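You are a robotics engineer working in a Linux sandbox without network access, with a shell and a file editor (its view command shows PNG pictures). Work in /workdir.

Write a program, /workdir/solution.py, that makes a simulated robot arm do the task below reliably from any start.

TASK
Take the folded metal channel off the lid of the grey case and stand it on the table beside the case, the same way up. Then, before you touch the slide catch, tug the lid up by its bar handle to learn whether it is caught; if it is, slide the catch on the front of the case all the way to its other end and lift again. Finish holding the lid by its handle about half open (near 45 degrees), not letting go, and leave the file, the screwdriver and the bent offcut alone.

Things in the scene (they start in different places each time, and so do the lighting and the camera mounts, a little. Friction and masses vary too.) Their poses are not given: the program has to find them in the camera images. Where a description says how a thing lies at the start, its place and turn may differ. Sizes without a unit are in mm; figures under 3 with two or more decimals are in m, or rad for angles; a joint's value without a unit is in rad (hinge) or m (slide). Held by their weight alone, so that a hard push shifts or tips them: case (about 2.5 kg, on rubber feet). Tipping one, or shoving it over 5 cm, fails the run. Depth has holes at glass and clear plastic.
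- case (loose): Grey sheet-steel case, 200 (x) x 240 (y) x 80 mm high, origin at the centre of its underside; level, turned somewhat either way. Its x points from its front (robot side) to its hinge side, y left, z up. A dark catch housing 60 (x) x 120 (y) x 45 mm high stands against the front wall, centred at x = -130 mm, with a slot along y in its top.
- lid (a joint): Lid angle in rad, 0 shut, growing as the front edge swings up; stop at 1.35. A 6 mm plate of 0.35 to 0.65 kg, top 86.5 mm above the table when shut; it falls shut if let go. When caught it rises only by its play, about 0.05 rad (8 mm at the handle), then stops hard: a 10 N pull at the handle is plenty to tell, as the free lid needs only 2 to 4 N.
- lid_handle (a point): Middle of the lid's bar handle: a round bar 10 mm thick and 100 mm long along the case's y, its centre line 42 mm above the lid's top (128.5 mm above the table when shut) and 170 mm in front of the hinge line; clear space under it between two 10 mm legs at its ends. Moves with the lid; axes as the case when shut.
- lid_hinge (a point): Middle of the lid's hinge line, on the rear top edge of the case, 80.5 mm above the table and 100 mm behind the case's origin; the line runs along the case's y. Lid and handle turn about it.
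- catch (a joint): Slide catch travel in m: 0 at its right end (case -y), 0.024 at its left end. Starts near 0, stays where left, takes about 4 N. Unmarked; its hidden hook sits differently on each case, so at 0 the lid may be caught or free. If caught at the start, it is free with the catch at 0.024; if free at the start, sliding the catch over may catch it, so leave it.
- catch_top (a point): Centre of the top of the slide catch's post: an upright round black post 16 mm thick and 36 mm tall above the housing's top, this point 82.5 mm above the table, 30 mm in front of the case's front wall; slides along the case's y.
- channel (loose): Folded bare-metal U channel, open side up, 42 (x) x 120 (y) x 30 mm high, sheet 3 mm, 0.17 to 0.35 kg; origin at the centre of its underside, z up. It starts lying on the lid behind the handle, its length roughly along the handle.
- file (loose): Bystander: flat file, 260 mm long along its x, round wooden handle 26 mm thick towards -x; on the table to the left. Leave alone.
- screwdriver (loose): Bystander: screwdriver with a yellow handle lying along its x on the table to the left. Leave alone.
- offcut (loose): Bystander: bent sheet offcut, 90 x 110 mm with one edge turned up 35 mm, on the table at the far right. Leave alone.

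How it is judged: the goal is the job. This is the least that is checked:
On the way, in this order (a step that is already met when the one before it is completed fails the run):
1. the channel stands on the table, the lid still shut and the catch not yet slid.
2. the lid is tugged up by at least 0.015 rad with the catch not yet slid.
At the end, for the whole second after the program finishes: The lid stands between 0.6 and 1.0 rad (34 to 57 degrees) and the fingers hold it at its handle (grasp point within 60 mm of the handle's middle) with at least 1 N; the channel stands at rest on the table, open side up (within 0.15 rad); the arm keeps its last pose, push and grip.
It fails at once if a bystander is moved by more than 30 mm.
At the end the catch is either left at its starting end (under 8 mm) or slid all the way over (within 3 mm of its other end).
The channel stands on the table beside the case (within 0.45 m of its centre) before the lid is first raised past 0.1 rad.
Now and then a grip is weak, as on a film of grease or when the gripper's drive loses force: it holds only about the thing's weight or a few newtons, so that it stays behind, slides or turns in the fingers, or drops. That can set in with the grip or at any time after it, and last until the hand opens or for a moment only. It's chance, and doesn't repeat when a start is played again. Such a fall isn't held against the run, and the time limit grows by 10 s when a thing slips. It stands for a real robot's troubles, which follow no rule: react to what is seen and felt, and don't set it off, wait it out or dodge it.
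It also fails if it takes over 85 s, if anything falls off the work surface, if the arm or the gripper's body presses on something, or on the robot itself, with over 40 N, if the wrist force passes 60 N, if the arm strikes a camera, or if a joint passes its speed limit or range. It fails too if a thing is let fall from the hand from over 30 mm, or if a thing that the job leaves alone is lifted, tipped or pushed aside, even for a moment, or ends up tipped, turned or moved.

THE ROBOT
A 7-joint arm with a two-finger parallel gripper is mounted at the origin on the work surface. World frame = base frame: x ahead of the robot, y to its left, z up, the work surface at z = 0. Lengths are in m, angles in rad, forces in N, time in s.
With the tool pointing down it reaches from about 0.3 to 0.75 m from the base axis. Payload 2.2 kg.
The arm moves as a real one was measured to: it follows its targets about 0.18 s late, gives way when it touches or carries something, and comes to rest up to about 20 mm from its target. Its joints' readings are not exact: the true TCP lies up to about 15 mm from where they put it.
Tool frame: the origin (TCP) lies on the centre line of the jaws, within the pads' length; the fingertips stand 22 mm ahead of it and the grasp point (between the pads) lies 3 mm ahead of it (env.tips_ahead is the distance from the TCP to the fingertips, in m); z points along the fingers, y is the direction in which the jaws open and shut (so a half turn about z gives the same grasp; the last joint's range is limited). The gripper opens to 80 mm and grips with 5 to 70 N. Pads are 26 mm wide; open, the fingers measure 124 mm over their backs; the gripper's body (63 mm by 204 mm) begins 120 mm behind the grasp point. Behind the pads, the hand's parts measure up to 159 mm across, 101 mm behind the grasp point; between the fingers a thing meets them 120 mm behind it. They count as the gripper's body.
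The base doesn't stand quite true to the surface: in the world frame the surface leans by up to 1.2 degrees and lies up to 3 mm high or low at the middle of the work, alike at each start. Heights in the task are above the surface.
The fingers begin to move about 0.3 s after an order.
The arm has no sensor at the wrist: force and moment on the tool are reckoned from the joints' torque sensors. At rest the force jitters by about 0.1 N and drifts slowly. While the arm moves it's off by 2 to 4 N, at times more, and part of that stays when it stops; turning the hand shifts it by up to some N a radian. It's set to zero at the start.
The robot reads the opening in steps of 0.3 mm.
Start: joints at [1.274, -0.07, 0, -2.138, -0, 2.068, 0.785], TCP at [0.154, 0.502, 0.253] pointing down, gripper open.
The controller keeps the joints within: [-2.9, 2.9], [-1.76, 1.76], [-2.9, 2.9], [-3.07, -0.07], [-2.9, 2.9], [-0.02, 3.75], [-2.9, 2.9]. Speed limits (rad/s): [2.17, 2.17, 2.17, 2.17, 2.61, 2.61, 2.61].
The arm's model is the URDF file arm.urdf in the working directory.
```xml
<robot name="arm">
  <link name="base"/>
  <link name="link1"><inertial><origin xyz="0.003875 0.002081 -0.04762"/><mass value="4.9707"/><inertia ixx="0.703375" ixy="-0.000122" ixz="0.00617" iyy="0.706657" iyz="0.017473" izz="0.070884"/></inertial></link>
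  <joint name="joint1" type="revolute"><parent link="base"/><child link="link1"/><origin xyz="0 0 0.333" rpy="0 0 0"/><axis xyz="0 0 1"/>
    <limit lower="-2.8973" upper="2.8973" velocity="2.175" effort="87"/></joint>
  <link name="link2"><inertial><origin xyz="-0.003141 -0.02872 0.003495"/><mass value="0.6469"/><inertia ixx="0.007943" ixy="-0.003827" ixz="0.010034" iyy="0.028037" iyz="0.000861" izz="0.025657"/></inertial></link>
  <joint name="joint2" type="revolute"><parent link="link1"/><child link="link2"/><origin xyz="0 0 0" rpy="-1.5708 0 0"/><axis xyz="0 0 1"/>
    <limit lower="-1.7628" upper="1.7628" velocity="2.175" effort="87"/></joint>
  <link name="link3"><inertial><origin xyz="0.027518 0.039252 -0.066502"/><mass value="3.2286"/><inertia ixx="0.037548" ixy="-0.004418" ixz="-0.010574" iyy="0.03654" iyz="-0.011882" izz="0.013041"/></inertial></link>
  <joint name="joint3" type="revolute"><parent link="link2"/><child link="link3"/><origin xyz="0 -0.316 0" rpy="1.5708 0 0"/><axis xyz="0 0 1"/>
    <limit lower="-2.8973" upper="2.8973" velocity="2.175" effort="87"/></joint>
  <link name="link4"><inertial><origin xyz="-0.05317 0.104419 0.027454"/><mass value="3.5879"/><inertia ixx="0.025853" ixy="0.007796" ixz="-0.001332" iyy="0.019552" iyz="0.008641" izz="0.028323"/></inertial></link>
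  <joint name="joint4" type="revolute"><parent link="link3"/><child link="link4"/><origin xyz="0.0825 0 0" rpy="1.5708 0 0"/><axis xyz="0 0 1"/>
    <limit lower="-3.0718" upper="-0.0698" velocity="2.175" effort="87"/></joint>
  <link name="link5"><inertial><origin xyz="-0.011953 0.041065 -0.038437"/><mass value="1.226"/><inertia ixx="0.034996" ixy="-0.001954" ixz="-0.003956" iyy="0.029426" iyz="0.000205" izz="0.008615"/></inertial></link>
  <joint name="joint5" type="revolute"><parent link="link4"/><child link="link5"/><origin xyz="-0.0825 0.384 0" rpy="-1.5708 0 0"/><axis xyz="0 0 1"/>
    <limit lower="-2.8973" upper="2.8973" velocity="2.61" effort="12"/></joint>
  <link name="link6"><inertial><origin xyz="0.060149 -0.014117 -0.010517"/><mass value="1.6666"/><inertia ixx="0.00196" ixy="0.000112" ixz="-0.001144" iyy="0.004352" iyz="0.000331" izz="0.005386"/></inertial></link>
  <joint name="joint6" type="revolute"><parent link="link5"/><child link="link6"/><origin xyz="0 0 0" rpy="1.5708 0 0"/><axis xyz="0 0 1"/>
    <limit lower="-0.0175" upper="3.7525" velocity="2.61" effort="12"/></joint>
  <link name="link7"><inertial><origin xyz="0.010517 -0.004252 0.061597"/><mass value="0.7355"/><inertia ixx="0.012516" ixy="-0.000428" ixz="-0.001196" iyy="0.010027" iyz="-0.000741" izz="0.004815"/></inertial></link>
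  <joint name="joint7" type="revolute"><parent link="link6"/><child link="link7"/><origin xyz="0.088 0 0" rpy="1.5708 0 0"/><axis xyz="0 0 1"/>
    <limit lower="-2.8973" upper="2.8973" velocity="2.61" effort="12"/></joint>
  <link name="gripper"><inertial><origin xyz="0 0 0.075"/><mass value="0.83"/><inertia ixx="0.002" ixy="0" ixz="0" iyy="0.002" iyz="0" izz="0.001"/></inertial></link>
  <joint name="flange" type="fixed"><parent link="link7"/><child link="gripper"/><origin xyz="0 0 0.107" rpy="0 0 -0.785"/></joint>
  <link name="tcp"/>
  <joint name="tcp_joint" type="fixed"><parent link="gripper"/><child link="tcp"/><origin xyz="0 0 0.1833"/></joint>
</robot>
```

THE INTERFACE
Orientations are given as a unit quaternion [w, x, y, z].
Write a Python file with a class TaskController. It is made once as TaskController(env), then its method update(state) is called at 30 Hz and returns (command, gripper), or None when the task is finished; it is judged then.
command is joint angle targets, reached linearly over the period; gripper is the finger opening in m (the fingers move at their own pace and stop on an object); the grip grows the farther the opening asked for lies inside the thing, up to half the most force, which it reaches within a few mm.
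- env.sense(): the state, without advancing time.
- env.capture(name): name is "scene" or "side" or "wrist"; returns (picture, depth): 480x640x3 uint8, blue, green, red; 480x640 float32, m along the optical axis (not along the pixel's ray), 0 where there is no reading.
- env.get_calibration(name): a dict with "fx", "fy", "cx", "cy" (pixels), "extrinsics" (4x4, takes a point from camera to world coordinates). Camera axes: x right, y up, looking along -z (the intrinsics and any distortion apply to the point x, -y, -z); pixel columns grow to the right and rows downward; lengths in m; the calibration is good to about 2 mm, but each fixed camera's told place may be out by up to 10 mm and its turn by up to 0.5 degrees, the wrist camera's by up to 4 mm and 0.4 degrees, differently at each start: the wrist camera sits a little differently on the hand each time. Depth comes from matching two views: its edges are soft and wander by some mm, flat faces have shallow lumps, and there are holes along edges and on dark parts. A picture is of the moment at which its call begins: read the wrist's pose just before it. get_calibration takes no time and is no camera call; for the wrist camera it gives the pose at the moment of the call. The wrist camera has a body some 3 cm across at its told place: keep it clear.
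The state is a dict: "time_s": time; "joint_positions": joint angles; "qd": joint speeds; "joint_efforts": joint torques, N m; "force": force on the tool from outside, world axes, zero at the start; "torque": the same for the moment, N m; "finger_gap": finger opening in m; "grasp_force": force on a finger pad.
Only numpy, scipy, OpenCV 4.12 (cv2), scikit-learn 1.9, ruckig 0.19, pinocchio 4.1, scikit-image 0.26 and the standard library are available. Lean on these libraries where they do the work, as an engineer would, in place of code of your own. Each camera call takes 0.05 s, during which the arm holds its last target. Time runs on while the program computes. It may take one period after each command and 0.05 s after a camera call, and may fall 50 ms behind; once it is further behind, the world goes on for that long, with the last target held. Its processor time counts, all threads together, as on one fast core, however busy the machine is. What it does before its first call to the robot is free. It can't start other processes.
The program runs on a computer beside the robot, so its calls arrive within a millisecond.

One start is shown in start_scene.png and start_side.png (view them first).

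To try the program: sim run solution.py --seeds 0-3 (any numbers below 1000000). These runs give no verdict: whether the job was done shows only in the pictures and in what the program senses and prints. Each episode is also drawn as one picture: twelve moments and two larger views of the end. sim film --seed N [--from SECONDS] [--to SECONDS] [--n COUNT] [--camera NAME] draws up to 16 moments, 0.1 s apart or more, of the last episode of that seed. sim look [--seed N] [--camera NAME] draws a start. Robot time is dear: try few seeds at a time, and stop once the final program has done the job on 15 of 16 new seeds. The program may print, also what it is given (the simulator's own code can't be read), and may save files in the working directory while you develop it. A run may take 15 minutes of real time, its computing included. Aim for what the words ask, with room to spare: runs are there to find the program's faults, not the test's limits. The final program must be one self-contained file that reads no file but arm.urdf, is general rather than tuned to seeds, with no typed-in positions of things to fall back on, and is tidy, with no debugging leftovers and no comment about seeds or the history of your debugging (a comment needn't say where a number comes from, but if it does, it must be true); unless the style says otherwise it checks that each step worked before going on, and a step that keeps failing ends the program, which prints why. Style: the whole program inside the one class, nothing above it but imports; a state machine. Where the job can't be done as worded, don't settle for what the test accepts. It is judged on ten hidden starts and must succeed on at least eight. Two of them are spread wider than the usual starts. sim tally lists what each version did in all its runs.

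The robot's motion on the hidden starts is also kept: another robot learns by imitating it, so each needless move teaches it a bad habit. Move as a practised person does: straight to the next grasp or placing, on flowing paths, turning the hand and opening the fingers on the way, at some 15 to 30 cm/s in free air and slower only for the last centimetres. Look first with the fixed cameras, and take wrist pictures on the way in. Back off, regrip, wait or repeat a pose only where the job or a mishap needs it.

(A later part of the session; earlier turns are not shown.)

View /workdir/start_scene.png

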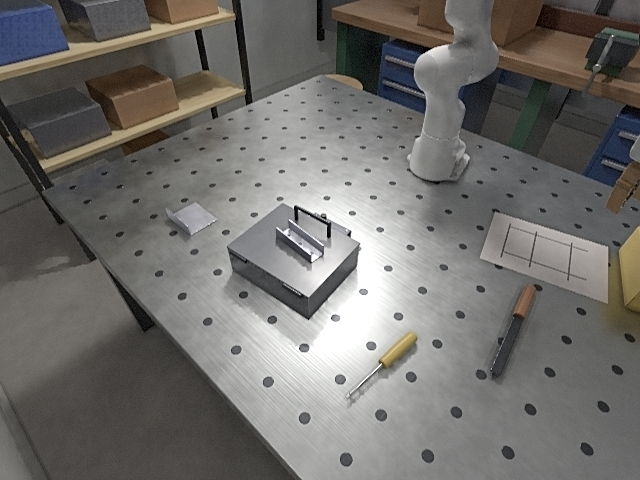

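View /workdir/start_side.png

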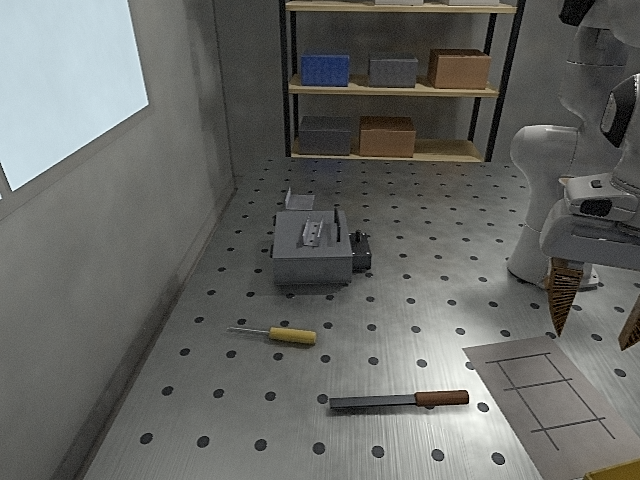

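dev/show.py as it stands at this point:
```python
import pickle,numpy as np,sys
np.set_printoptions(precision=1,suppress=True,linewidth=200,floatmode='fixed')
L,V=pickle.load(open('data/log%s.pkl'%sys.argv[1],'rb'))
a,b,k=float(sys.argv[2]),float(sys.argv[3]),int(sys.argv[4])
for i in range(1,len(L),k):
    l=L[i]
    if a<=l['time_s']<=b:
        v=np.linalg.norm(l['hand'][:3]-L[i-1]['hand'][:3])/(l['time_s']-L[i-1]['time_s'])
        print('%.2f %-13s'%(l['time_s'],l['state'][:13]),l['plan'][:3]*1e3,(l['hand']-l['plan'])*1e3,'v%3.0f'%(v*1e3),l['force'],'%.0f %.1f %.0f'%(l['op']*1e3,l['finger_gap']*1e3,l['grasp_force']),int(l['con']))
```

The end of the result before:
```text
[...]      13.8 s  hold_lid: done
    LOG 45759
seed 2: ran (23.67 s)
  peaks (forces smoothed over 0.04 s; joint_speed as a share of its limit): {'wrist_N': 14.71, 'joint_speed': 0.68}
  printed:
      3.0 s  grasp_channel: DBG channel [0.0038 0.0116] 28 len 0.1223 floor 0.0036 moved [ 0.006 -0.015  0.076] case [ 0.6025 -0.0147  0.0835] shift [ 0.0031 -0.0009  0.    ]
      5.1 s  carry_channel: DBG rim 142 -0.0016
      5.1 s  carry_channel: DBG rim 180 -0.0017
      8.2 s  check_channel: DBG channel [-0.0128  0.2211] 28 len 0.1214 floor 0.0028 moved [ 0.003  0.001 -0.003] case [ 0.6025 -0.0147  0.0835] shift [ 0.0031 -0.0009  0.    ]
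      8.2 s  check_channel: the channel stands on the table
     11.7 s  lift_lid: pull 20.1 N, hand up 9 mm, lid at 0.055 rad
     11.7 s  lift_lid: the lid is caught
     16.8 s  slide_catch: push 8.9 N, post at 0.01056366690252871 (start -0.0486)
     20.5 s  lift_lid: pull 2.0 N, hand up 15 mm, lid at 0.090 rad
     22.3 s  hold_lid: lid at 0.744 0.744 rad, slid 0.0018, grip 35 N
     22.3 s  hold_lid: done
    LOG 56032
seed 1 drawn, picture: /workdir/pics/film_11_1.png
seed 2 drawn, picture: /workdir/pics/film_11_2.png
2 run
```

```bash
cd /workdir; python dev/show.py 56032 0 30 3; python dev/show.py 56032 10.3 12.4 1;python dev/show.py 45759 10.5 14 2
```

View /workdir/pics/film_11_2.png

```text
0.18 survey        [153.5 501.3 249.1] [-0.2  0.2  0.0  0.3] v  0 [-0.1 -0.2 -0.1] 80 80.4 0 0
0.28 survey        [156.0 498.7 249.2] [-2.5  3.1 -0.2  4.5] v  9 [-0.5 -0.0 -0.1] 80 80.4 0 0
0.38 survey        [163.3 490.6 249.2] [-9.6 11.7 -1.6 16.9] v 17 [ 0.0 -0.1  0.2] 80 80.4 0 0
0.48 survey        [176.1 476.6 249.4] [-20.3  24.3  -3.7  34.6] v 44 [-0.9  0.8  0.4] 80 80.4 0 0
0.58 survey        [193.3 457.7 249.6] [-31.1  38.4  -6.1  50.2] v109 [-1.0  1.2 -0.3] 80 80.1 0 0
0.68 survey        [212.2 437.0 249.8] [-37.2  48.2  -7.5  60.8] v198 [-1.1  1.4 -0.2] 80 80.1 0 0
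0.78 survey        [231.0 416.3 250.0] [-37.7  51.9  -7.0  65.8] v273 [-2.4  0.2 -0.7] 80 80.1 0 0
0.88 survey        [249.9 395.7 250.2] [-35.6  51.5  -5.2  67.1] v308 [ 0.0  0.7 -0.4] 80 80.1 0 0
0.98 survey        [268.7 375.0 250.4] [-33.9  49.3  -3.3  67.0] v306 [ 0.3 -0.3  0.0] 80 80.1 0 0
1.08 survey        [287.6 354.3 250.6] [-33.9  47.0  -2.2  67.1] v292 [-0.8 -1.1  0.2] 80 80.1 0 0
1.18 survey        [306.5 333.6 250.8] [-35.3  45.3  -2.1  67.6] v281 [-1.5 -0.3 -0.1] 80 80.1 0 0
1.28 survey        [325.3 312.9 251.0] [-37.2  44.2  -2.5  68.3] v276 [-1.2 -0.8 -0.0] 80 80.1 0 0
1.38 survey        [344.2 292.2 251.2] [-39.1  43.3  -3.3  68.9] v275 [-0.4  0.8 -0.7] 80 80.1 0 0
1.48 survey        [363.1 271.5 251.4] [-40.5  42.8  -3.8  69.4] v275 [-1.0 -0.8 -0.6] 80 80.1 0 0
1.58 survey        [381.9 250.8 251.7] [-41.1  43.0  -3.4  70.0] v275 [-1.3 -0.9  0.1] 80 80.1 0 0
1.68 survey        [400.8 230.1 251.9] [-42.5  42.6  -3.3  70.4] v274 [-1.4 -0.1 -0.7] 80 80.1 0 0
1.78 survey        [419.7 209.4 252.1] [-44.5  41.9  -2.1  70.9] v273 [-1.5  0.0 -0.9] 80 80.1 0 0
1.88 survey        [438.5 188.7 252.3] [-46.6  41.4   0.1  71.4] v270 [-1.7 -0.1  0.2] 80 80.1 0 0
1.98 survey        [457.4 168.0 252.5] [-48.2  41.7   2.0  72.0] v268 [-0.6 -0.6 -0.2] 80 80.1 0 0
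2.08 survey        [476.2 147.4 252.7] [-49.2  42.4   2.5  72.6] v268 [-1.9 -0.6  0.3] 80 80.1 0 0
2.18 survey        [495.1 126.7 252.9] [-49.4  43.6   2.0  73.3] v272 [-1.9 -0.3  0.4] 80 80.1 0 0
2.28 survey        [514.0 106.0 253.1] [-49.0  44.8   1.0  74.0] v276 [-1.4 -0.6 -0.1] 80 80.1 0 0
2.38 survey        [532.8  85.3 253.3] [-48.1  46.0   0.0  74.7] v279 [-1.2 -1.2  0.2] 80 80.1 0 0
2.48 survey        [551.7  64.6 253.5] [-47.2  47.0  -0.8  75.3] v279 [-1.0 -0.4 -0.7] 80 80.1 0 0
2.58 grasp_channel [569.9  44.6 253.5] [-46.7  47.0  -1.2  74.9] v272 [-1.9 -0.9 -0.6] 80 80.1 0 0
2.68 grasp_channel [584.8  28.3 250.0] [-43.7  43.2   2.0  68.6] v266 [-1.3 -1.2  0.9] 80 80.1 0 0
2.78 grasp_channel [594.3  17.8 239.5] [-36.2  34.3  12.1  54.8] v253 [-1.4 -1.3 -0.1] 80 80.1 0 0
2.88 grasp_channel [598.6  13.2 224.2] [-23.5  22.3  24.9  36.6] v224 [-1.3 -1.1  0.1] 80 80.1 0 0
2.98 grasp_channel [599.3  12.4 208.8] [-12.8  11.2  32.1  19.6] v174 [ 0.9 -2.0  2.2] 68 80.1 0 0
3.13 grasp_channel [600.0  10.6 196.1] [-10.7   6.3  17.0  -0.4] v188 [-1.0 -1.7  0.6] 68 80.1 0 0
3.23 grasp_channel [602.2   5.0 185.0] [-10.4  12.5  12.7 -27.6] v140 [-1.3 -2.0  0.3] 68 80.1 0 0
3.33 grasp_channel [604.5  -0.8 174.9] [ -9.0  18.2  12.0 -47.2] v105 [-0.8 -1.2  0.2] 68 80.1 0 0
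3.43 grasp_channel [605.3  -2.8 164.9] [ -6.3  16.2  13.5 -36.3] v103 [-1.7 -0.9  0.3] 68 73.9 0 0
3.53 grasp_channel [605.4  -2.8 154.9] [ -3.6   9.1  15.8 -17.9] v110 [-1.2 -1.3  0.7] 68 68.8 0 0
3.63 grasp_channel [605.4  -2.8 144.9] [ -2.1   2.8  17.7 -10.4] v100 [-0.9 -1.1  0.6] 68 68.0 0 0
3.73 grasp_channel [605.4  -2.8 134.9] [-1.7 -0.2 18.9 -7.9] v 92 [-1.3 -1.5  0.8] 68 68.0 0 0
3.83 grasp_channel [605.4  -2.8 126.4] [-1.8 -0.4 18.1 -5.7] v 93 [-1.6 -1.0  1.1] 68 68.0 0 0
3.93 grasp_channel [605.4  -2.8 123.2] [-2.0  0.1 12.1 -3.6] v 92 [-1.0 -1.3  1.0] 68 68.0 0 0
4.03 grasp_channel [605.4  -2.8 123.0] [-2.3  0.5  4.0 -1.9] v 76 [ 0.1 -2.4 -0.3] 0 68.0 0 0
4.13 grasp_channel [605.4  -2.8 123.0] [-2.4  0.6 -1.1 -0.7] v 37 [-1.1 -2.0  0.9] 0 68.0 0 0
4.23 grasp_channel [605.4  -2.8 123.0] [-2.1  0.6 -2.4 -0.0] v  5 [-1.7 -1.4  1.5] 0 68.0 0 0
4.33 grasp_channel [605.4  -2.8 123.0] [-1.3  0.6 -2.2  0.4] v  7 [-0.2 -1.6  1.2] 0 68.0 0 0
4.43 grasp_channel [605.4  -2.8 123.0] [-0.6  0.6 -2.0  0.6] v  7 [-0.1 -0.8  1.6] 0 61.8 0 0
4.53 grasp_channel [605.4  -2.8 123.0] [-0.1  0.6 -1.8  0.6] v  5 [-0.8 -0.7  1.7] 0 52.2 0 0
4.63 grasp_channel [605.4  -2.8 123.0] [ 0.2  0.6 -1.7  0.7] v  2 [-0.6 -0.9  1.6] 0 42.3 0 1
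4.73 carry_channel [605.4  -2.8 123.8] [ 0.5  0.6 -2.5  0.8] v  0 [-0.5 -1.4  0.8] 0 40.0 35 0
4.83 carry_channel [605.4  -2.8 129.6] [ 0.4  0.6 -8.3  0.8] v  0 [-0.4 -1.4  0.6] 0 40.0 35 0
4.93 carry_channel [605.4  -2.8 142.4] [  0.9   0.6 -19.9   0.8] v 25 [-1.8 -1.4 -4.2] 0 40.0 35 0
5.03 carry_channel [605.4  -2.8 158.2] [  4.2   0.6 -27.7   0.8] v117 [-1.2 -1.6 -6.3] 0 40.0 35 0
5.18 carry_channel [605.4  -2.8 173.0] [  7.2   0.6 -19.0   0.9] v173 [-1.1 -1.2 -4.1] 0 40.0 35 0
5.28 carry_channel [605.2  -2.0 182.3] [  6.8  -0.3 -12.5   1.0] v149 [-1.1 -1.1 -4.0] 0 40.0 35 0
5.38 carry_channel [604.2   3.7 184.8] [ 6.0 -6.0 -1.8  1.0] v124 [-1.4 -1.6 -4.6] 0 40.0 35 0
5.48 carry_channel [601.9  17.1 184.7] [  6.4 -18.6   7.5   2.2] v 77 [-0.6 -2.6 -2.5] 0 40.0 35 0
5.58 carry_channel [598.2  38.3 184.4] [  6.7 -34.8   9.4   6.0] v 78 [-1.2 -3.2 -2.6] 0 40.0 35 0
5.68 carry_channel [593.6  64.8 184.0] [  7.6 -49.5   6.1   6.7] v156 [-1.0 -4.7 -3.1] 0 40.0 35 0
5.78 carry_channel [588.9  92.4 183.6] [  8.1 -57.2   2.8   6.2] v232 [-0.7 -2.9 -2.2] 0 40.0 35 0
5.88 carry_channel [584.1 119.9 183.2] [  8.7 -58.1   0.6   6.3] v287 [-0.7 -2.9 -3.7] 0 40.0 35 0
5.98 carry_channel [579.3 147.5 182.8] [  8.8 -55.9  -0.5   7.0] v305 [-0.5 -3.3 -4.1] 0 40.0 35 0
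6.08 carry_channel [574.9 173.1 182.4] [  8.5 -51.9  -0.6   7.5] v296 [ 0.0 -0.9 -3.4] 0 40.0 35 0
6.18 carry_channel [571.5 192.4 180.1] [  6.0 -43.6   0.5   7.4] v276 [-1.0 -1.5 -3.7] 0 40.0 35 0
6.28 carry_channel [569.5 203.9 171.7] [  1.3 -30.6   7.1   7.2] v240 [-1.6 -2.1 -3.7] 0 40.0 35 0
6.38 carry_channel [568.8 207.9 155.5] [ -1.1 -14.8  21.3   7.1] v182 [-0.8 -1.0 -2.0] 0 40.0 35 0
6.48 carry_channel [568.8 208.3 134.4] [-4.4 -3.4 35.0  6.9] v140 [-1.9 -0.8 -1.5] 0 40.0 35 0
6.58 carry_channel [568.8 208.3 112.4] [-5.3  0.5 41.5  5.7] v178 [-1.5 -0.3 -1.2] 0 40.0 35 0
6.68 carry_channel [568.8 208.3  90.4] [-3.5 -0.5 42.5  2.9] v225 [-0.8 -1.7 -2.6] 0 40.0 35 0
6.78 carry_channel [568.8 208.3  69.6] [-1.3 -2.6 40.0 -1.2] v238 [-0.7 -2.1 -2.5] 0 40.0 35 0
6.88 carry_channel [568.8 208.3  54.3] [ 0.0 -3.9 32.0 -3.5] v230 [ 0.2 -1.3 -2.6] 0 40.0 35 0
6.98 carry_channel [568.8 208.3  46.1] [ 0.2 -4.1 18.8 -3.7] v204 [-0.9 -1.7 -2.4] 0 40.0 35 0
7.08 carry_channel [568.8 208.3  41.0] [-0.1 -4.2  6.7 -3.6] v154 [-1.4 -1.9 -3.8] 0 40.0 35 0
7.18 carry_channel [568.8 208.3  37.0] [-0.5 -4.4 -0.4 -3.5] v 91 [-2.4 -1.4 -2.4] 0 40.0 35 1
7.28 carry_channel [568.8 208.3  36.1] [ 0.4 -4.1 -1.7 -3.5] v 19 [-1.9 -1.4 -1.0] 68 40.0 35 1
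7.38 carry_channel [568.8 208.3  33.3] [ 0.8 -3.9  1.0 -3.5] v  2 [-2.1 -1.0 -1.6] 68 40.0 35 1
7.48 carry_channel [568.8 208.3  32.3] [ 1.0 -3.9  2.1 -3.5] v  3 [-2.9 -1.1 -0.2] 68 40.0 35 1
7.58 carry_channel [568.8 208.3  32.3] [ 1.5 -3.7  2.1 -3.5] v  9 [-2.5 -1.4  0.3] 68 43.4 0 1
7.68 check_channel [568.8 208.3  32.5] [ 2.1 -3.5  1.7 -3.5] v  5 [-2.2 -2.1 -0.3] 68 52.5 0 0
7.78 check_channel [568.8 208.3  36.1] [ 2.3 -3.4 -2.2 -3.5] v  2 [-2.1 -1.7 -0.5] 68 62.3 0 0
7.88 check_channel [568.8 208.3  47.1] [  2.3  -3.3 -13.0  -3.3] v  4 [-2.2 -2.0 -1.0] 68 67.4 0 0
7.98 check_channel [568.8 208.3  66.0] [  3.2  -2.4 -29.5  -2.6] v 43 [-1.1 -2.7 -0.9] 68 68.0 0 0
8.08 check_channel [568.8 208.3  91.6] [  4.2  -1.1 -47.1  -1.5] v106 [-1.7 -1.5 -2.0] 68 68.0 0 0
8.18 check_channel [568.8 208.3 119.5] [  7.1   1.0 -57.1  -0.1] v227 [-1.6 -1.4 -2.7] 68 68.0 0 0
8.33 grasp_handle  [568.8 208.3 147.4] [ 11.5   3.8 -40.6   1.4] v316 [-0.2 -1.6 -0.8] 68 68.0 0 0
8.43 grasp_handle  [568.7 208.1 172.9] [ 11.0   4.2 -36.8   0.7] v269 [-0.1 -1.9 -0.8] 36 68.0 0 0
8.53 grasp_handle  [568.2 204.5 191.4] [  8.5   6.8 -31.7 -15.8] v228 [-0.8 -1.3 -0.7] 36 68.0 0 0
8.63 grasp_handle  [566.5 193.7 201.6] [  6.6  16.2 -20.9 -65.4] v204 [-0.2 -2.2 -0.4] 36 68.0 0 0
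8.73 grasp_handle  [563.5 175.0 204.1] [   5.6   31.1   -7.3 -136.1] v154 [-0.5 -0.2 -0.1] 36 66.8 0 0
8.83 grasp_handle  [559.6 149.7 203.2] [   5.1   46.1    0.6 -207.3] v130 [-1.6  0.7  1.1] 36 58.7 0 0
8.93 grasp_handle  [555.2 122.2 201.9] [   9.4   56.7    2.7 -255.7] v199 [-0.4  1.9 -0.3] 36 49.1 0 0
9.03 grasp_handle  [550.9  94.6 200.6] [  13.3   59.6    1.5 -278.2] v272 [-1.0  1.4 -1.3] 36 39.2 0 0
9.13 grasp_handle  [546.5  66.9 199.4] [  15.8   57.8   -0.6 -287.9] v305 [-0.9 -0.7 -0.3] 36 36.4 0 0
9.23 grasp_handle  [542.2  39.3 198.1] [  16.6   55.1   -1.5 -292.0] v303 [ 0.6  0.6 -0.7] 36 36.1 0 0
9.33 grasp_handle  [538.1  13.9 196.9] [  15.9   51.6   -1.1 -283.5] v290 [ 1.2  0.2 -0.5] 36 36.1 0 0
9.43 grasp_handle  [535.1  -5.2 196.0] [  13.4   43.2   -0.1 -245.2] v276 [0.2 0.1 0.1] 36 36.1 0 0
9.53 grasp_handle  [533.4 -16.4 195.5] [   9.6   29.3    0.6 -182.1] v245 [-0.9 -0.6  0.5] 36 36.1 0 0
9.68 grasp_handle  [532.6 -19.6 194.5] [  3.5   5.8   1.6 -82.5] v136 [ 0.7 -0.4 -0.7] 36 36.1 0 0
9.78 grasp_handle  [532.4 -19.4 189.0] [  1.1  -1.2   6.9 -47.4] v 45 [ 0.1  0.5 -0.0] 36 36.1 0 0
9.88 grasp_handle  [532.4 -19.4 179.5] [ -1.1  -1.5  14.3 -22.8] v 47 [ 1.2  0.1 -0.3] 36 36.1 0 0
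9.98 grasp_handle  [532.4 -19.4 169.5] [ -5.2  -0.3  17.3 -11.0] v 93 [ 1.4 -0.6  0.8] 36 36.1 0 0
10.08 grasp_handle  [532.4 -19.4 159.5] [-7.8  0.7 17.6 -4.6] v105 [ 0.5  0.3 -0.2] 36 36.1 0 0
10.18 grasp_handle  [532.4 -19.4 149.5] [-8.6  1.1 17.0 -0.7] v106 [-0.4 -0.3  0.7] 36 36.1 0 0
10.28 grasp_handle  [532.4 -19.4 140.7] [-8.1  1.1 15.4  1.4] v102 [-0.1  0.5  0.5] 36 36.1 0 0
10.38 grasp_handle  [532.4 -19.4 137.1] [-6.6  1.0  9.6  2.4] v 93 [-0.1  0.4  0.9] 36 36.1 0 0
10.48 grasp_handle  [532.4 -19.4 136.8] [-4.7  1.0  2.2  2.6] v 70 [-0.3  0.1 -0.7] 36 36.1 0 0
10.58 grasp_handle  [532.4 -19.4 136.8] [-3.2  0.9 -2.3  2.6] v 34 [ 0.2 -0.2  0.1] 0 36.1 0 0
10.68 grasp_handle  [532.4 -19.4 136.8] [-2.5  0.9 -3.3  2.6] v  5 [0.6 0.8 0.4] 0 36.1 0 0
10.78 grasp_handle  [532.4 -19.4 136.8] [-2.0  0.9 -3.1  2.6] v  5 [0.6 0.3 0.3] 0 36.1 0 0
10.88 grasp_handle  [532.4 -19.4 136.8] [-1.8  0.9 -3.0  2.6] v  2 [ 0.1 -0.2 -0.0] 0 32.7 0 0
10.98 grasp_handle  [532.4 -19.4 136.8] [-1.6  0.9 -2.9  2.6] v  3 [ 0.3 -0.6  0.0] 0 23.7 0 0
11.08 grasp_handle  [532.4 -19.4 136.8] [-1.2  0.9 -2.6  2.6] v  7 [ 0.5 -0.3  0.1] 0 13.5 0 1
11.18 lift_lid      [532.4 -19.4 136.9] [-2.7  0.7 -2.9  2.3] v  4 [-2.8  0.7  0.4] 0 6.5 35 1
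11.28 lift_lid      [532.8 -19.4 138.5] [-3.2  0.7 -4.4  2.3] v  0 [-2.9  0.8  1.0] 0 6.5 35 1
11.38 lift_lid      [533.7 -19.3 141.3] [-4.0  0.6 -7.2  2.3] v  3 [-2.8  0.5 -1.3] 0 6.5 35 1
11.48 lift_lid      [534.6 -19.2 144.2] [-4.4  0.5 -8.7  2.3] v 24 [-3.9 -0.1 -4.4] 0 6.5 35 1
11.58 lift_lid      [535.6 -19.2 147.1] [-4.0  0.5 -7.1  2.5] v 57 [-4.5  1.4 -6.2] 0 6.5 35 1
11.73 lift_lid      [535.8 -19.1 147.8] [-3.4  0.6 -5.1  2.8] v  8 [ -1.7  -0.7 -11.6] 0 6.5 35 1
11.83 lift_lid      [534.8 -19.2 144.7] [-2.3  0.7 -1.9  2.8] v  0 [ -1.5  -0.6 -11.4] 0 6.5 35 1
11.93 lift_lid      [533.2 -19.4 139.6] [-0.9  0.8  2.9  2.8] v 10 [-1.1 -0.5 -8.5] 0 6.5 35 1
12.03 lift_lid      [532.4 -19.4 137.0] [-0.6  0.9  4.5  2.7] v 11 [ 0.7 -1.4 -3.0] 36 6.5 35 1
12.13 lift_lid      [532.4 -19.4 136.8] [-1.2  0.8  2.5  2.6] v 28 [-0.8 -0.1 -3.4] 36 6.5 35 1
12.23 lift_lid      [532.4 -19.4 136.8] [-2.1  0.8 -0.3  2.4] v 27 [-0.5 -0.4 -2.5] 36 6.5 35 1
12.33 lift_lid      [532.4 -19.4 136.8] [-2.5  0.7 -2.0  2.3] v 12 [-0.0 -0.3 -0.8] 36 10.2 0 1
12.43 slide_catch   [532.4 -19.4 137.1] [-0.2  0.7 -1.6  2.3] v 26 [-0.3 -0.3 -0.4] 36 18.9 0 0
12.53 slide_catch   [532.4 -19.4 140.7] [ 1.0  0.6 -4.9  2.3] v  8 [-0.0 -0.1 -0.2] 36 29.0 0 0
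12.63 slide_catch   [532.4 -19.4 150.9] [  1.6   0.6 -14.2   2.3] v 25 [-1.5 -0.8 -1.5] 36 35.0 0 0
12.73 slide_catch   [532.4 -19.4 164.5] [  7.0   0.4 -19.5   2.3] v132 [ 0.7  0.6 -2.3] 36 35.8 0 0
12.83 slide_catch   [531.7 -20.0 176.3] [ 11.2   0.8 -17.2   2.3] v142 [-2.2 -0.7 -1.5] 0 36.1 1 0
12.93 slide_catch   [527.3 -23.7 182.0] [15.7  4.4 -7.5  2.2] v159 [ 0.7 -0.2 -0.7] 0 36.1 0 0
13.03 slide_catch   [517.5 -31.9 182.8] [23.1 12.2  4.8  1.2] v117 [ 1.3  1.1 -0.9] 0 36.1 0 0
13.13 slide_catch   [505.4 -42.1 182.7] [27.6 20.2  9.0 -0.7] v 77 [0.4 0.9 0.3] 0 32.7 0 0
13.23 slide_catch   [493.2 -52.4 182.6] [31.6 24.4  7.3 -1.0] v125 [0.8 1.4 0.2] 0 23.7 0 0
13.33 slide_catch   [482.8 -61.2 182.3] [31.2 23.1  4.0 -1.3] v164 [ 1.5  0.3 -0.5] 0 13.5 0 0
13.43 slide_catch   [477.4 -65.7 178.7] [25.0 15.7  4.7 -2.0] v169 [ 0.2 -0.0 -0.5] 0 3.7 0 0
13.53 slide_catch   [476.3 -66.6 169.2] [15.3  6.2 12.8 -2.5] v135 [0.2 0.4 0.3] 0 0.6 0 0
13.68 slide_catch   [475.5 -66.7 157.1] [ 4.0  0.1 17.3 -0.1] v110 [1.4 0.2 0.3] 0 0.6 0 0
13.78 slide_catch   [473.3 -67.2 143.5] [ 1.2  1.1 22.2  6.2] v 94 [1.3 0.2 0.3] 0 0.6 0 0
13.88 slide_catch   [472.8 -67.3 131.7] [-1.1  1.6 25.0  7.4] v 99 [0.6 0.5 1.5] 0 0.6 0 0
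13.98 slide_catch   [472.8 -67.3 121.7] [-3.3  1.6 24.2  6.3] v116 [0.4 1.2 0.1] 0 0.6 0 0
14.08 slide_catch   [472.8 -67.3 111.7] [-4.7  1.3 22.5  5.3] v116 [0.6 0.4 1.0] 0 0.6 0 0
14.18 slide_catch   [472.8 -67.3 101.7] [-4.9  0.7 21.5  4.1] v107 [ 0.9 -0.1  0.8] 0 0.6 0 0
14.28 slide_catch   [472.8 -67.3  92.5] [-4.1  0.1 20.6  2.7] v 98 [-0.9  0.5  0.6] 0 0.6 0 0
14.38 slide_catch   [472.8 -67.3  88.1] [-2.6 -0.5 15.8  1.5] v 91 [-0.0  0.6  1.5] 0 0.6 0 0
14.48 slide_catch   [472.8 -67.3  87.6] [-1.1 -0.8  8.1  0.5] v 78 [ 1.0 -0.4  0.8] 0 0.6 0 0
14.58 slide_catch   [472.8 -67.0  87.6] [-0.4 -1.1  2.2 -0.1] v 48 [0.3 1.5 0.9] 0 0.6 0 1
14.68 slide_catch   [472.5 -64.0  87.6] [-0.1 -3.8 -0.3 -0.3] v 14 [ 0.9 -0.1  0.0] 0 0.6 0 1
14.78 slide_catch   [472.2 -59.6  87.5] [ 0.8 -7.2 -0.3  1.5] v 19 [-0.5 -0.4 -0.3] 0 0.6 0 1
14.88 slide_catch   [471.8 -55.1  87.4] [ 2.6 -8.7  0.1  4.4] v 40 [ 0.0 -0.7  0.2] 0 0.6 0 1
14.98 slide_catch   [471.4 -50.6  87.4] [ 5.0 -9.0  1.1  5.6] v 50 [-0.7 -0.1 -0.3] 0 0.6 0 1
15.08 slide_catch   [471.1 -46.1  87.3] [ 7.1 -8.8  2.9  6.3] v 54 [-1.0 -1.7 -1.7] 0 0.6 2 1
15.18 slide_catch   [470.7 -41.6  87.3] [  8.2 -11.2   3.9   5.2] v 11 [-2.6 -5.1 -1.2] 0 0.6 2 1
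15.28 slide_catch   [470.4 -37.1  87.2] [  8.6 -14.7   3.9   3.5] v 13 [-2.1 -5.1 -1.1] 0 0.6 2 1
15.38 slide_catch   [470.0 -32.7  87.2] [  9.3 -16.6   4.0   2.5] v 32 [-0.7 -5.1  0.3] 0 0.6 2 1
15.48 slide_catch   [469.6 -28.2  87.1] [ 10.0 -16.9   4.1   2.4] v 47 [-1.9 -4.7  1.5] 0 0.6 2 1
15.58 slide_catch   [469.3 -23.7  87.0] [ 10.5 -16.3   4.2   2.7] v 52 [-1.9 -4.8 -0.3] 0 0.6 2 1
15.68 slide_catch   [468.9 -19.2  87.0] [ 10.6 -15.7   4.3   3.0] v 50 [-0.5 -5.7 -0.3] 0 0.6 2 1
15.78 slide_catch   [468.6 -14.7  86.9] [ 10.6 -15.9   4.4   3.4] v 33 [-0.9 -8.6 -1.2] 0 0.6 4 1
15.88 slide_catch   [468.2 -10.2  86.9] [ 11.0 -18.5   4.5   1.3] v 17 [-0.1 -6.9 -1.1] 0 0.6 4 1
< truncated lines 156-172 >
... 0 0
17.73 grasp_handle  [466.8  -6.4 165.5] [  3.9   2.9 -32.0   3.3] v174 [ 0.2  0.7 -1.6] 36 0.6 0 0
17.83 grasp_handle  [470.3  -5.5 180.9] [ -1.7   0.7 -30.3   0.8] v172 [ 0.7 -0.8 -1.1] 36 0.6 0 0
17.93 grasp_handle  [480.7  -2.6 191.9] [-13.6  -2.8 -24.7  -0.7] v164 [-0.8 -0.7 -1.9] 36 0.6 0 0
18.03 grasp_handle  [496.0   1.7 195.8] [-28.6  -6.9 -14.0  -0.4] v129 [-0.1 -1.1  0.3] 36 1.7 0 0
18.13 grasp_handle  [511.6   6.0 196.2] [-39.9  -9.6  -5.1   2.3] v105 [-0.5 -0.2 -0.5] 36 9.6 0 0
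18.23 grasp_handle  [522.6   9.1 196.4] [-41.4  -9.1   0.8   3.9] v127 [-0.8  0.1  0.6] 36 19.5 0 0
18.33 grasp_handle  [526.6  10.2 196.4] [-32.7  -5.7   2.4   4.6] v138 [-0.2 -0.2  0.3] 36 29.3 0 0
18.48 grasp_handle  [527.6   9.8 195.6] [-17.5  -0.3  -1.4   3.2] v 99 [0.1 0.2 0.1] 36 35.8 0 0
18.58 grasp_handle  [530.1   8.2 190.1] [-14.2   2.3  -0.0  -1.8] v 60 [-0.8  1.0 -0.3] 36 36.1 0 0
18.68 grasp_handle  [531.2   7.5 180.6] [-11.0   3.1   7.8  -4.2] v 47 [ 0.4 -0.8  0.3] 36 36.1 0 0
18.78 grasp_handle  [531.2   7.5 170.6] [-8.1  2.7 15.7 -5.0] v 43 [0.1 1.1 2.0] 36 36.1 0 0
18.88 grasp_handle  [531.2   7.5 160.6] [-8.9  1.8 17.7 -6.6] v 93 [-0.4  0.4  0.3] 36 36.1 0 0
18.98 grasp_handle  [531.2   7.5 150.6] [-7.6  1.0 17.2 -7.1] v111 [-0.3  0.5  0.8] 36 36.1 0 0
19.08 grasp_handle  [531.2   7.5 141.6] [-5.4  0.4 15.3 -6.4] v109 [-0.1  0.4  0.3] 36 36.1 0 0
19.18 grasp_handle  [531.2   7.5 137.6] [-3.5 -0.0  9.2 -5.0] v 99 [ 0.6  0.1 -0.5] 36 36.1 0 0
19.28 grasp_handle  [531.2   7.5 137.2] [-2.5 -0.3  1.0 -3.6] v 78 [ 0.7 -0.1  0.8] 36 36.1 0 0
19.38 grasp_handle  [531.2   7.5 137.2] [-2.1 -0.5 -4.3 -2.3] v 38 [ 1.1 -0.4 -0.4] 0 36.1 0 0
19.48 grasp_handle  [531.2   7.5 137.2] [-1.7 -0.5 -5.5 -1.2] v  5 [ 0.5  0.2 -0.4] 0 36.1 0 0
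19.58 grasp_handle  [531.2   7.5 137.2] [-0.8 -0.5 -5.2 -0.5] v 11 [-1.3  0.2  0.3] 0 36.1 0 0
19.68 grasp_handle  [531.2   7.5 137.2] [ 0.2 -0.5 -4.9 -0.0] v 10 [-0.9 -0.2 -0.2] 0 32.7 0 0
19.78 grasp_handle  [531.2   7.5 137.2] [ 1.0 -0.5 -4.7  0.2] v  8 [-0.0 -0.2  0.1] 0 23.7 0 0
19.88 grasp_handle  [531.2   7.5 137.2] [ 1.4 -0.5 -4.5  0.4] v  2 [-5.7 -0.0  1.5] 0 13.8 4 1
19.98 lift_lid      [531.2   7.5 137.2] [-1.7 -0.5 -4.8  0.4] v  8 [ 0.5  1.5 -4.3] 0 6.5 35 1
20.08 lift_lid      [531.7   7.5 138.8] [-2.2 -0.5 -6.6  0.4] v  0 [-0.0  1.2 -3.0] 0 6.5 35 1
20.18 lift_lid      [532.5   7.5 141.7] [-3.0 -0.5 -9.4  0.4] v  2 [ 0.2  1.3 -5.4] 0 6.5 35 1
20.28 lift_lid      [533.4   7.4 144.6] [ -3.4  -0.5 -10.9   0.4] v 26 [-2.4  0.4 -5.7] 0 6.5 35 1
20.38 lift_lid      [534.4   7.4 147.4] [-2.9 -0.4 -8.8  0.3] v 64 [-1.8  0.4 -6.5] 0 6.5 35 1
20.48 lift_lid      [535.4   7.4 150.3] [-1.6 -0.5 -4.6  0.2] v 75 [-0.7  0.2 -5.7] 0 6.5 35 1
20.63 lift_lid      [536.9   7.4 153.8] [ 0.1 -0.5  0.1  0.0] v 44 [-0.5 -0.1 -5.6] 0 6.5 35 1
20.73 lift_lid      [540.9   7.4 161.5] [-2.9 -0.5 -5.2 -0.0] v 21 [-1.6 -0.5 -6.6] 0 6.5 35 1
20.83 lift_lid      [548.2   7.3 173.4] [ -9.1  -0.4 -14.8  -0.0] v 32 [-1.3 -0.3 -7.2] 0 6.5 35 1
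20.93 lift_lid      [556.7   7.2 185.8] [-15.3  -0.4 -21.9  -0.2] v 72 [-0.1  1.0 -8.2] 0 6.5 35 1
21.03 lift_lid      [565.9   7.1 197.6] [-20.2  -0.5 -25.3  -0.3] v103 [ 2.1  0.8 -9.0] 0 6.5 35 1
21.13 lift_lid      [575.8   7.0 208.9] [-24.2  -0.5 -26.6  -0.3] v122 [ 0.7  0.2 -8.3] 0 6.5 35 1
21.23 lift_lid      [586.2   6.9 219.5] [-27.1  -0.6 -26.2  -0.3] v139 [ 0.6  0.5 -9.0] 0 6.5 35 1
21.33 lift_lid      [597.2   6.7 229.5] [-29.2  -0.7 -25.0  -0.3] v144 [ 0.6 -0.2 -8.8] 0 6.5 35 1
21.43 lift_lid      [607.7   6.6 238.2] [-30.0  -0.8 -23.4  -0.4] v141 [ 0.8  0.1 -9.1] 0 6.5 35 1
21.53 lift_lid      [613.9   6.6 243.6] [-26.2  -1.0 -19.5  -0.4] v134 [ 1.5  0.6 -9.6] 0 6.5 35 1
21.63 lift_lid      [614.9   6.6 244.6] [-17.6  -1.2 -12.8  -0.4] v114 [ 0.9 -1.2 -7.6] 0 6.5 35 1
21.73 lift_lid      [614.9   6.6 244.6] [-10.6  -1.4  -7.9  -0.4] v 69 [-0.3  0.4 -8.0] 0 6.5 35 1
21.83 lift_lid      [614.9   6.6 244.6] [-7.4 -1.4 -6.0 -0.5] v 24 [ 0.1 -0.7 -8.5] 0 6.5 35 1
21.93 lift_lid      [614.9   6.6 244.6] [-6.7 -1.5 -5.6 -0.4] v  3 [-0.2 -1.4 -8.4] 0 6.5 35 1
22.08 hold_lid      [614.9   6.6 244.6] [-6.7 -1.5 -5.5 -0.4] v  0 [-0.0 -1.6 -8.7] 0 6.5 35 1
22.18 hold_lid      [614.9   6.6 244.6] [-6.7 -1.5 -5.5 -0.4] v  0 [-0.1 -1.5 -8.6] 0 6.5 35 1
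22.28 hold_lid      [614.9   6.6 244.6] [-6.7 -1.5 -5.5 -0.4] v  0 [-0.1 -1.5 -8.6] 0 6.5 35 1
10.32 grasp_handle  [532.4 -19.4 138.9] [-7.7  1.1 14.0  1.9] v 99 [0.6 0.0 0.3] 36 36.1 0 0
10.35 grasp_handle  [532.4 -19.4 137.7] [-7.2  1.0 12.0  2.2] v 96 [-0.2  0.5  0.1] 36 36.1 0 0
10.38 grasp_handle  [532.4 -19.4 137.1] [-6.6  1.0  9.6  2.4] v 93 [-0.1  0.4  0.9] 36 36.1 0 0
10.42 grasp_handle  [532.4 -19.4 136.9] [-6.0  1.0  7.0  2.5] v 87 [ 0.5 -0.2  0.4] 36 36.1 0 0
10.45 grasp_handle  [532.4 -19.4 136.8] [-5.3  1.0  4.4  2.6] v 80 [ 0.1  0.3 -0.0] 36 36.1 0 0
10.48 grasp_handle  [532.4 -19.4 136.8] [-4.7  1.0  2.2  2.6] v 70 [-0.3  0.1 -0.7] 36 36.1 0 0
10.52 grasp_handle  [532.4 -19.4 136.8] [-4.1  1.0  0.3  2.6] v 60 [-0.4  0.4  0.7] 0 36.1 0 0
10.55 grasp_handle  [532.4 -19.4 136.8] [-3.6  0.9 -1.2  2.6] v 47 [-0.0 -0.4  0.5] 0 36.1 0 0
10.58 grasp_handle  [532.4 -19.4 136.8] [-3.2  0.9 -2.3  2.6] v 34 [ 0.2 -0.2  0.1] 0 36.1 0 0
10.62 grasp_handle  [532.4 -19.4 136.8] [-3.0  0.9 -3.0  2.6] v 22 [ 0.2  0.1 -0.1] 0 36.1 0 0
10.65 grasp_handle  [532.4 -19.4 136.8] [-2.7  0.9 -3.3  2.6] v 11 [0.7 0.4 0.2] 0 36.1 0 0
10.68 grasp_handle  [532.4 -19.4 136.8] [-2.5  0.9 -3.3  2.6] v  5 [0.6 0.8 0.4] 0 36.1 0 0
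10.72 grasp_handle  [532.4 -19.4 136.8] [-2.3  0.9 -3.2  2.6] v  7 [1.1 0.9 0.7] 0 36.1 0 0
10.75 grasp_handle  [532.4 -19.4 136.8] [-2.2  0.9 -3.1  2.6] v  5 [0.7 0.2 0.2] 0 36.1 0 0
10.78 grasp_handle  [532.4 -19.4 136.8] [-2.0  0.9 -3.1  2.6] v  5 [0.6 0.3 0.3] 0 36.1 0 0
10.82 grasp_handle  [532.4 -19.4 136.8] [-1.9  0.9 -3.1  2.6] v  3 [ 0.5 -0.0  0.2] 0 36.1 0 0
10.85 grasp_handle  [532.4 -19.4 136.8] [-1.8  0.9 -3.1  2.6] v  2 [ 0.3 -0.3  0.3] 0 35.0 0 0
10.88 grasp_handle  [532.4 -19.4 136.8] [-1.8  0.9 -3.0  2.6] v  2 [ 0.1 -0.2 -0.0] 0 32.7 0 0
10.92 grasp_handle  [532.4 -19.4 136.8] [-1.7  0.9 -3.0  2.6] v  2 [ 0.4 -0.3  0.1] 0 29.9 0 0
10.95 grasp_handle  [532.4 -19.4 136.8] [-1.7  0.9 -3.0  2.6] v  1 [ 0.4 -0.4 -0.1] 0 26.8 0 0
10.98 grasp_handle  [532.4 -19.4 136.8] [-1.6  0.9 -2.9  2.6] v  3 [ 0.3 -0.6  0.0] 0 23.7 0 0
11.02 grasp_handle  [532.4 -19.4 136.8] [-1.5  0.9 -2.8  2.6] v  4 [ 0.2 -0.8  0.2] 0 20.3 0 0
11.05 grasp_handle  [532.4 -19.4 136.8] [-1.4  0.9 -2.7  2.6] v  6 [ 0.3 -0.4 -0.1] 0 16.9 0 0
11.08 grasp_handle  [532.4 -19.4 136.8] [-1.2  0.9 -2.6  2.6] v  7 [ 0.5 -0.3  0.1] 0 13.5 0 1
11.12 grasp_handle  [532.4 -19.4 136.8] [-1.2  0.9 -2.5  2.6] v  3 [-7.1 -0.6  3.4] 0 10.4 5 1
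11.15 grasp_handle  [532.4 -19.4 136.8] [-2.7  0.8 -2.9  2.4] v 50 [-4.0  0.5  3.1] 0 7.1 18 1
11.18 lift_lid      [532.4 -19.4 136.9] [-2.7  0.7 -2.9  2.3] v  4 [-2.8  0.7  0.4] 0 6.5 35 1
11.22 lift_lid      [532.4 -19.4 137.1] [-2.8  0.7 -3.1  2.3] v  0 [-2.9  0.8  0.2] 0 6.5 35 1
11.25 lift_lid      [532.6 -19.4 137.6] [-2.9  0.7 -3.6  2.3] v  0 [-3.0  0.5  0.6] 0 6.5 35 1
11.28 lift_lid      [532.8 -19.4 138.5] [-3.2  0.7 -4.4  2.3] v  0 [-2.9  0.8  1.0] 0 6.5 35 1
11.32 lift_lid      [533.1 -19.4 139.4] [-3.4  0.7 -5.4  2.3] v  0 [-2.8  0.6  0.8] 0 6.5 35 1
11.35 lift_lid      [533.4 -19.3 140.4] [-3.7  0.6 -6.4  2.3] v  0 [-2.8  0.6  0.7] 0 6.5 35 1
11.38 lift_lid      [533.7 -19.3 141.3] [-4.0  0.6 -7.2  2.3] v  3 [-2.8  0.5 -1.3] 0 6.5 35 1
11.42 lift_lid      [534.0 -19.3 142.3] [-4.2  0.6 -8.0  2.3] v  5 [-1.7  0.5 -4.1] 0 6.5 35 1
11.45 lift_lid      [534.3 -19.3 143.2] [-4.3  0.6 -8.6  2.3] v 15 [-4.3  0.3 -4.0] 0 6.5 35 1
11.48 lift_lid      [534.6 -19.2 144.2] [-4.4  0.5 -8.7  2.3] v 24 [-3.9 -0.1 -4.4] 0 6.5 35 1
11.52 lift_lid      [534.9 -19.2 145.2] [-4.3  0.5 -8.5  2.3] v 36 [-4.0  0.7 -5.2] 0 6.5 35 1
11.55 lift_lid      [535.2 -19.2 146.1] [-4.2  0.5 -8.0  2.4] v 48 [-5.2  0.6 -4.8] 0 6.5 35 1
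11.58 lift_lid      [535.6 -19.2 147.1] [-4.0  0.5 -7.1  2.5] v 57 [-4.5  1.4 -6.2] 0 6.5 35 1
11.62 lift_lid      [535.9 -19.1 148.0] [-3.7  0.5 -6.0  2.7] v 63 [-4.5  1.3 -5.3] 0 6.5 35 1
11.65 lift_lid      [535.9 -19.1 148.0] [-3.4  0.6 -4.6  2.8] v 43 [  0.1  -0.2 -19.7] 0 6.5 35 1
11.73 lift_lid      [535.8 -19.1 147.8] [-3.4  0.6 -5.1  2.8] v  8 [ -1.7  -0.7 -11.6] 0 6.5 35 1
11.77 lift_lid      [535.6 -19.1 147.2] [-3.2  0.6 -4.4  2.8] v  3 [ -2.2  -0.7 -11.1] 0 6.5 35 1
11.80 lift_lid      [535.2 -19.2 146.2] [-2.8  0.6 -3.4  2.8] v  1 [ -1.6  -0.5 -11.6] 0 6.5 35 1
11.83 lift_lid      [534.8 -19.2 144.7] [-2.3  0.7 -1.9  2.8] v  0 [ -1.5  -0.6 -11.4] 0 6.5 35 1
11.87 lift_lid      [534.2 -19.3 143.0] [-1.8  0.7 -0.2  2.7] v  0 [ -1.5  -0.6 -11.5] 0 6.5 35 1
11.90 lift_lid      [533.7 -19.3 141.2] [-1.2  0.8  1.5  2.7] v  1 [ -1.8  -0.7 -10.8] 0 6.5 35 1
11.93 lift_lid      [533.2 -19.4 139.6] [-0.9  0.8  2.9  2.8] v 10 [-1.1 -0.5 -8.5] 0 6.5 35 1
11.97 lift_lid      [532.8 -19.4 138.3] [-0.7  0.8  3.8  2.7] v 13 [ 0.1 -0.7 -5.5] 36 6.5 35 1
12.00 lift_lid      [532.5 -19.4 137.4] [-0.6  0.9  4.4  2.7] v 10 [-0.1 -1.0 -3.1] 36 6.5 35 1
12.03 lift_lid      [532.4 -19.4 137.0] [-0.6  0.9  4.5  2.7] v 11 [ 0.7 -1.4 -3.0] 36 6.5 35 1
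12.07 lift_lid      [532.4 -19.4 136.8] [-0.7  0.9  4.1  2.7] v 15 [ 0.4 -1.0 -3.1] 36 6.5 35 1
12.10 lift_lid      [532.4 -19.4 136.8] [-1.0  0.9  3.4  2.6] v 23 [-0.6 -0.6 -3.3] 36 6.5 35 1
12.13 lift_lid      [532.4 -19.4 136.8] [-1.2  0.8  2.5  2.6] v 28 [-0.8 -0.1 -3.4] 36 6.5 35 1
12.17 lift_lid      [532.4 -19.4 136.8] [-1.5  0.8  1.5  2.5] v 31 [-0.7 -0.3 -3.0] 36 6.5 35 1
12.20 lift_lid      [532.4 -19.4 136.8] [-1.8  0.8  0.6  2.5] v 31 [-0.8 -0.7 -3.0] 36 6.5 35 1
12.23 lift_lid      [532.4 -19.4 136.8] [-2.1  0.8 -0.3  2.4] v 27 [-0.5 -0.4 -2.5] 36 6.5 35 1
12.27 lift_lid      [532.4 -19.4 136.8] [-2.3  0.8 -1.0  2.3] v 22 [-1.0 -0.8 -3.0] 36 6.5 35 1
12.30 lift_lid      [532.4 -19.4 136.8] [-2.5  0.7 -1.6  2.3] v 18 [-0.2 -0.4 -2.9] 36 7.9 6 1
12.33 lift_lid      [532.4 -19.4 136.8] [-2.5  0.7 -2.0  2.3] v 12 [-0.0 -0.3 -0.8] 36 10.2 0 1
12.37 lift_lid      [532.4 -19.4 136.8] [-2.0  0.7 -1.9  2.3] v 17 [0.2 0.7 0.6] 36 12.7 0 1
12.40 slide_catch   [532.4 -19.4 136.9] [-1.0  0.7 -1.6  2.3] v 29 [ 0.3 -0.0  0.5] 36 15.8 0 0
10.52 grasp_handle  [500.7 -22.8 148.6] [-5.0  4.7 16.1  7.6] v 93 [3.0 5.2 0.6] 36 36.1 0 0
10.58 grasp_handle  [500.7 -22.8 143.1] [-4.3  3.9 15.4  6.8] v 95 [3.2 5.2 0.1] 36 36.1 0 0
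10.65 grasp_handle  [500.7 -22.8 140.0] [-3.8  2.9 12.2  5.8] v 96 [2.8 5.0 0.6] 36 36.1 0 0
10.72 grasp_handle  [500.7 -22.8 139.1] [-3.6  1.9  7.0  4.6] v 91 [3.2 4.0 0.9] 36 36.1 0 0
10.78 grasp_handle  [500.7 -22.8 139.1] [-3.5  1.1  1.6  3.4] v 77 [3.8 4.6 0.9] 36 36.1 0 0
10.85 grasp_handle  [500.7 -22.8 139.1] [-3.6  0.4 -2.3  2.4] v 54 [3.4 5.3 0.0] 0 36.1 0 0
10.92 grasp_handle  [500.7 -22.8 139.1] [-3.5  0.0 -4.4  1.6] v 25 [ 3.2  4.9 -0.6] 0 36.1 0 0
10.98 grasp_handle  [500.7 -22.8 139.1] [-3.2 -0.2 -4.9  1.2] v  7 [ 2.8  4.9 -0.1] 0 36.1 0 0
11.05 grasp_handle  [500.7 -22.8 139.1] [-2.5 -0.2 -4.7  1.2] v 12 [ 3.1  5.2 -0.3] 0 36.1 0 0
11.12 grasp_handle  [500.7 -22.8 139.1] [-1.7 -0.2 -4.4  1.3] v 12 [ 2.6  5.0 -1.0] 0 36.1 0 0
11.18 grasp_handle  [500.7 -22.8 139.1] [-1.0 -0.1 -4.2  1.5] v 12 [ 2.5  4.6 -0.1] 0 32.7 0 0
11.25 grasp_handle  [500.7 -22.8 139.1] [-0.3 -0.1 -4.0  1.7] v 10 [ 1.9  3.7 -0.7] 0 26.8 0 0
11.32 grasp_handle  [500.7 -22.8 139.1] [ 0.2 -0.0 -3.9  1.9] v  8 [ 2.3  3.8 -0.5] 0 20.3 0 0
11.38 grasp_handle  [500.7 -22.8 139.1] [ 0.6 -0.0 -3.8  1.9] v  6 [1.9 3.6 0.3] 0 13.5 1 1
11.45 grasp_handle  [500.7 -22.8 139.1] [-1.4 -1.4 -4.3 -0.1] v 56 [-0.2  6.7  3.1] 0 7.1 18 1
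11.52 lift_lid      [500.8 -22.7 139.3] [-1.5 -1.2 -4.4 -0.2] v  3 [ 3.6  2.1 -2.5] 0 6.5 35 1
11.58 lift_lid      [501.1 -22.5 140.7] [-1.9 -1.4 -5.8 -0.3] v  3 [ 3.1  2.9 -2.4] 0 6.5 35 1
11.65 lift_lid      [501.6 -22.3 142.6] [-2.3 -1.7 -7.7 -0.3] v  0 [ 3.0  3.4 -2.3] 0 6.5 35 1
11.72 lift_lid      [502.2 -22.0 144.5] [-2.8 -2.0 -9.4 -0.3] v  4 [ 3.2  3.5 -4.6] 0 6.5 35 1
11.78 lift_lid      [502.7 -21.7 146.4] [ -2.8  -2.2 -10.1   0.0] v 27 [-0.6  3.8 -5.0] 0 6.5 35 1
11.85 lift_lid      [503.3 -21.4 148.3] [-2.6 -2.1 -9.0  1.0] v 54 [-0.3  3.4 -4.3] 0 6.5 35 1
11.92 lift_lid      [503.8 -21.0 150.2] [-2.1 -1.7 -6.7  2.4] v 68 [ 0.6  4.7 -5.3] 0 6.5 35 1
11.98 lift_lid      [504.4 -20.7 152.1] [-1.4 -1.4 -4.2  3.9] v 67 [ 0.5  4.4 -4.8] 0 6.5 35 1
12.05 lift_lid      [505.0 -20.3 154.0] [-0.8 -1.0 -2.4  5.3] v 57 [ 1.0  4.2 -4.3] 0 6.5 35 1
12.17 lift_lid      [506.0 -19.8 156.6] [-0.2 -0.7 -0.4  7.2] v 34 [ 1.7  4.9 -5.7] 0 6.5 35 1
12.23 lift_lid      [508.0 -18.7 161.0] [-1.7 -1.5 -3.4  7.8] v 21 [ 0.5  5.5 -4.9] 0 6.5 35 1
12.30 lift_lid      [511.4 -16.7 167.9] [-4.7 -3.2 -9.1  7.2] v 19 [ 0.9  4.5 -4.3] 0 6.5 35 1
12.37 lift_lid      [515.9 -14.2 176.0] [ -8.5  -5.4 -15.6   6.4] v 31 [ 0.3  4.1 -6.1] 0 6.5 35 1
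12.43 lift_lid      [520.8 -11.4 184.3] [-12.1  -7.5 -20.8   5.9] v 59 [-0.6  3.2 -4.2] 0 6.5 35 1
12.50 lift_lid      [525.9  -8.5 192.3] [-15.1  -9.2 -23.7   5.5] v 94 [ 0.3  3.9 -5.3] 0 6.5 35 1
12.57 lift_lid      [531.4  -5.5 200.0] [-17.4 -10.5 -24.8   5.2] v118 [ 1.0  3.8 -5.0] 0 6.5 35 1
12.63 lift_lid      [537.0  -2.3 207.5] [-19.4 -11.6 -25.0   4.8] v128 [ 2.6  3.4 -5.4] 0 6.5 35 1
12.70 lift_lid      [542.9   1.1 214.8] [-21.1 -12.6 -24.8   4.5] v136 [ 3.2  2.7 -7.0] 0 6.5 35 1
12.77 lift_lid      [549.0   4.5 221.7] [-22.5 -13.4 -24.1   4.4] v142 [ 2.9  2.6 -6.9] 0 6.5 35 1
12.83 lift_lid      [555.4   8.1 228.3] [-23.6 -14.0 -23.2   4.2] v145 [ 5.8  1.5 -7.4] 0 6.5 35 1
12.90 lift_lid      [561.9  11.8 234.7] [-24.4 -14.5 -22.3   4.1] v145 [ 4.7  2.4 -7.9] 0 6.5 35 1
12.97 lift_lid      [567.8  15.2 240.1] [-24.5 -14.6 -21.0   4.1] v142 [ 4.3  1.9 -8.0] 0 6.5 35 1
13.03 lift_lid      [571.9  17.5 244.0] [-22.5 -13.6 -18.6   4.0] v140 [ 4.0  1.5 -7.1] 0 6.5 35 1
13.10 lift_lid      [573.4  18.4 245.4] [-18.0 -11.1 -14.3   3.9] v132 [ 3.5  2.0 -8.4] 0 6.5 35 1
13.17 lift_lid      [573.6  18.5 245.5] [-12.5  -8.1  -9.6   3.9] v116 [ 3.6  1.2 -6.9] 0 6.5 35 1
13.23 lift_lid      [573.6  18.5 245.5] [-8.0 -5.6 -6.1  4.1] v 84 [ 3.6  2.4 -6.4] 0 6.5 35 1
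13.30 lift_lid      [573.6  18.5 245.5] [-5.2 -4.1 -4.1  4.2] v 47 [ 3.4  2.7 -6.3] 0 6.5 35 1
13.37 lift_lid      [573.6  18.5 245.5] [-4.0 -3.5 -3.3  4.2] v 17 [ 3.4  2.0 -6.1] 0 6.5 35 1
13.43 lift_lid      [573.6  18.5 245.5] [-3.8 -3.3 -3.1  4.2] v  2 [ 3.0  2.1 -5.8] 0 6.5 35 1
13.50 hold_lid      [573.6  18.5 245.5] [-3.8 -3.3 -3.1  4.2] v  0 [ 3.1  2.3 -5.7] 0 6.5 35 1
13.62 hold_lid      [573.6  18.5 245.5] [-3.8 -3.3 -3.1  4.2] v  0 [ 3.1  2.2 -5.9] 0 6.5 35 1
13.68 hold_lid      [573.6  18.5 245.5] [-3.8 -3.3 -3.1  4.2] v  0 [ 3.2  2.3 -5.9] 0 6.5 35 1
13.75 hold_lid      [573.6  18.5 245.5] [-3.8 -3.3 -3.1  4.2] v  0 [ 3.1  2.3 -5.9] 0 6.5 35 1
13.82 hold_lid      [573.6  18.5 245.5] [-3.8 -3.3 -3.1  4.2] v  0 [ 3.1  2.3 -5.9] 0 6.5 35 1
```

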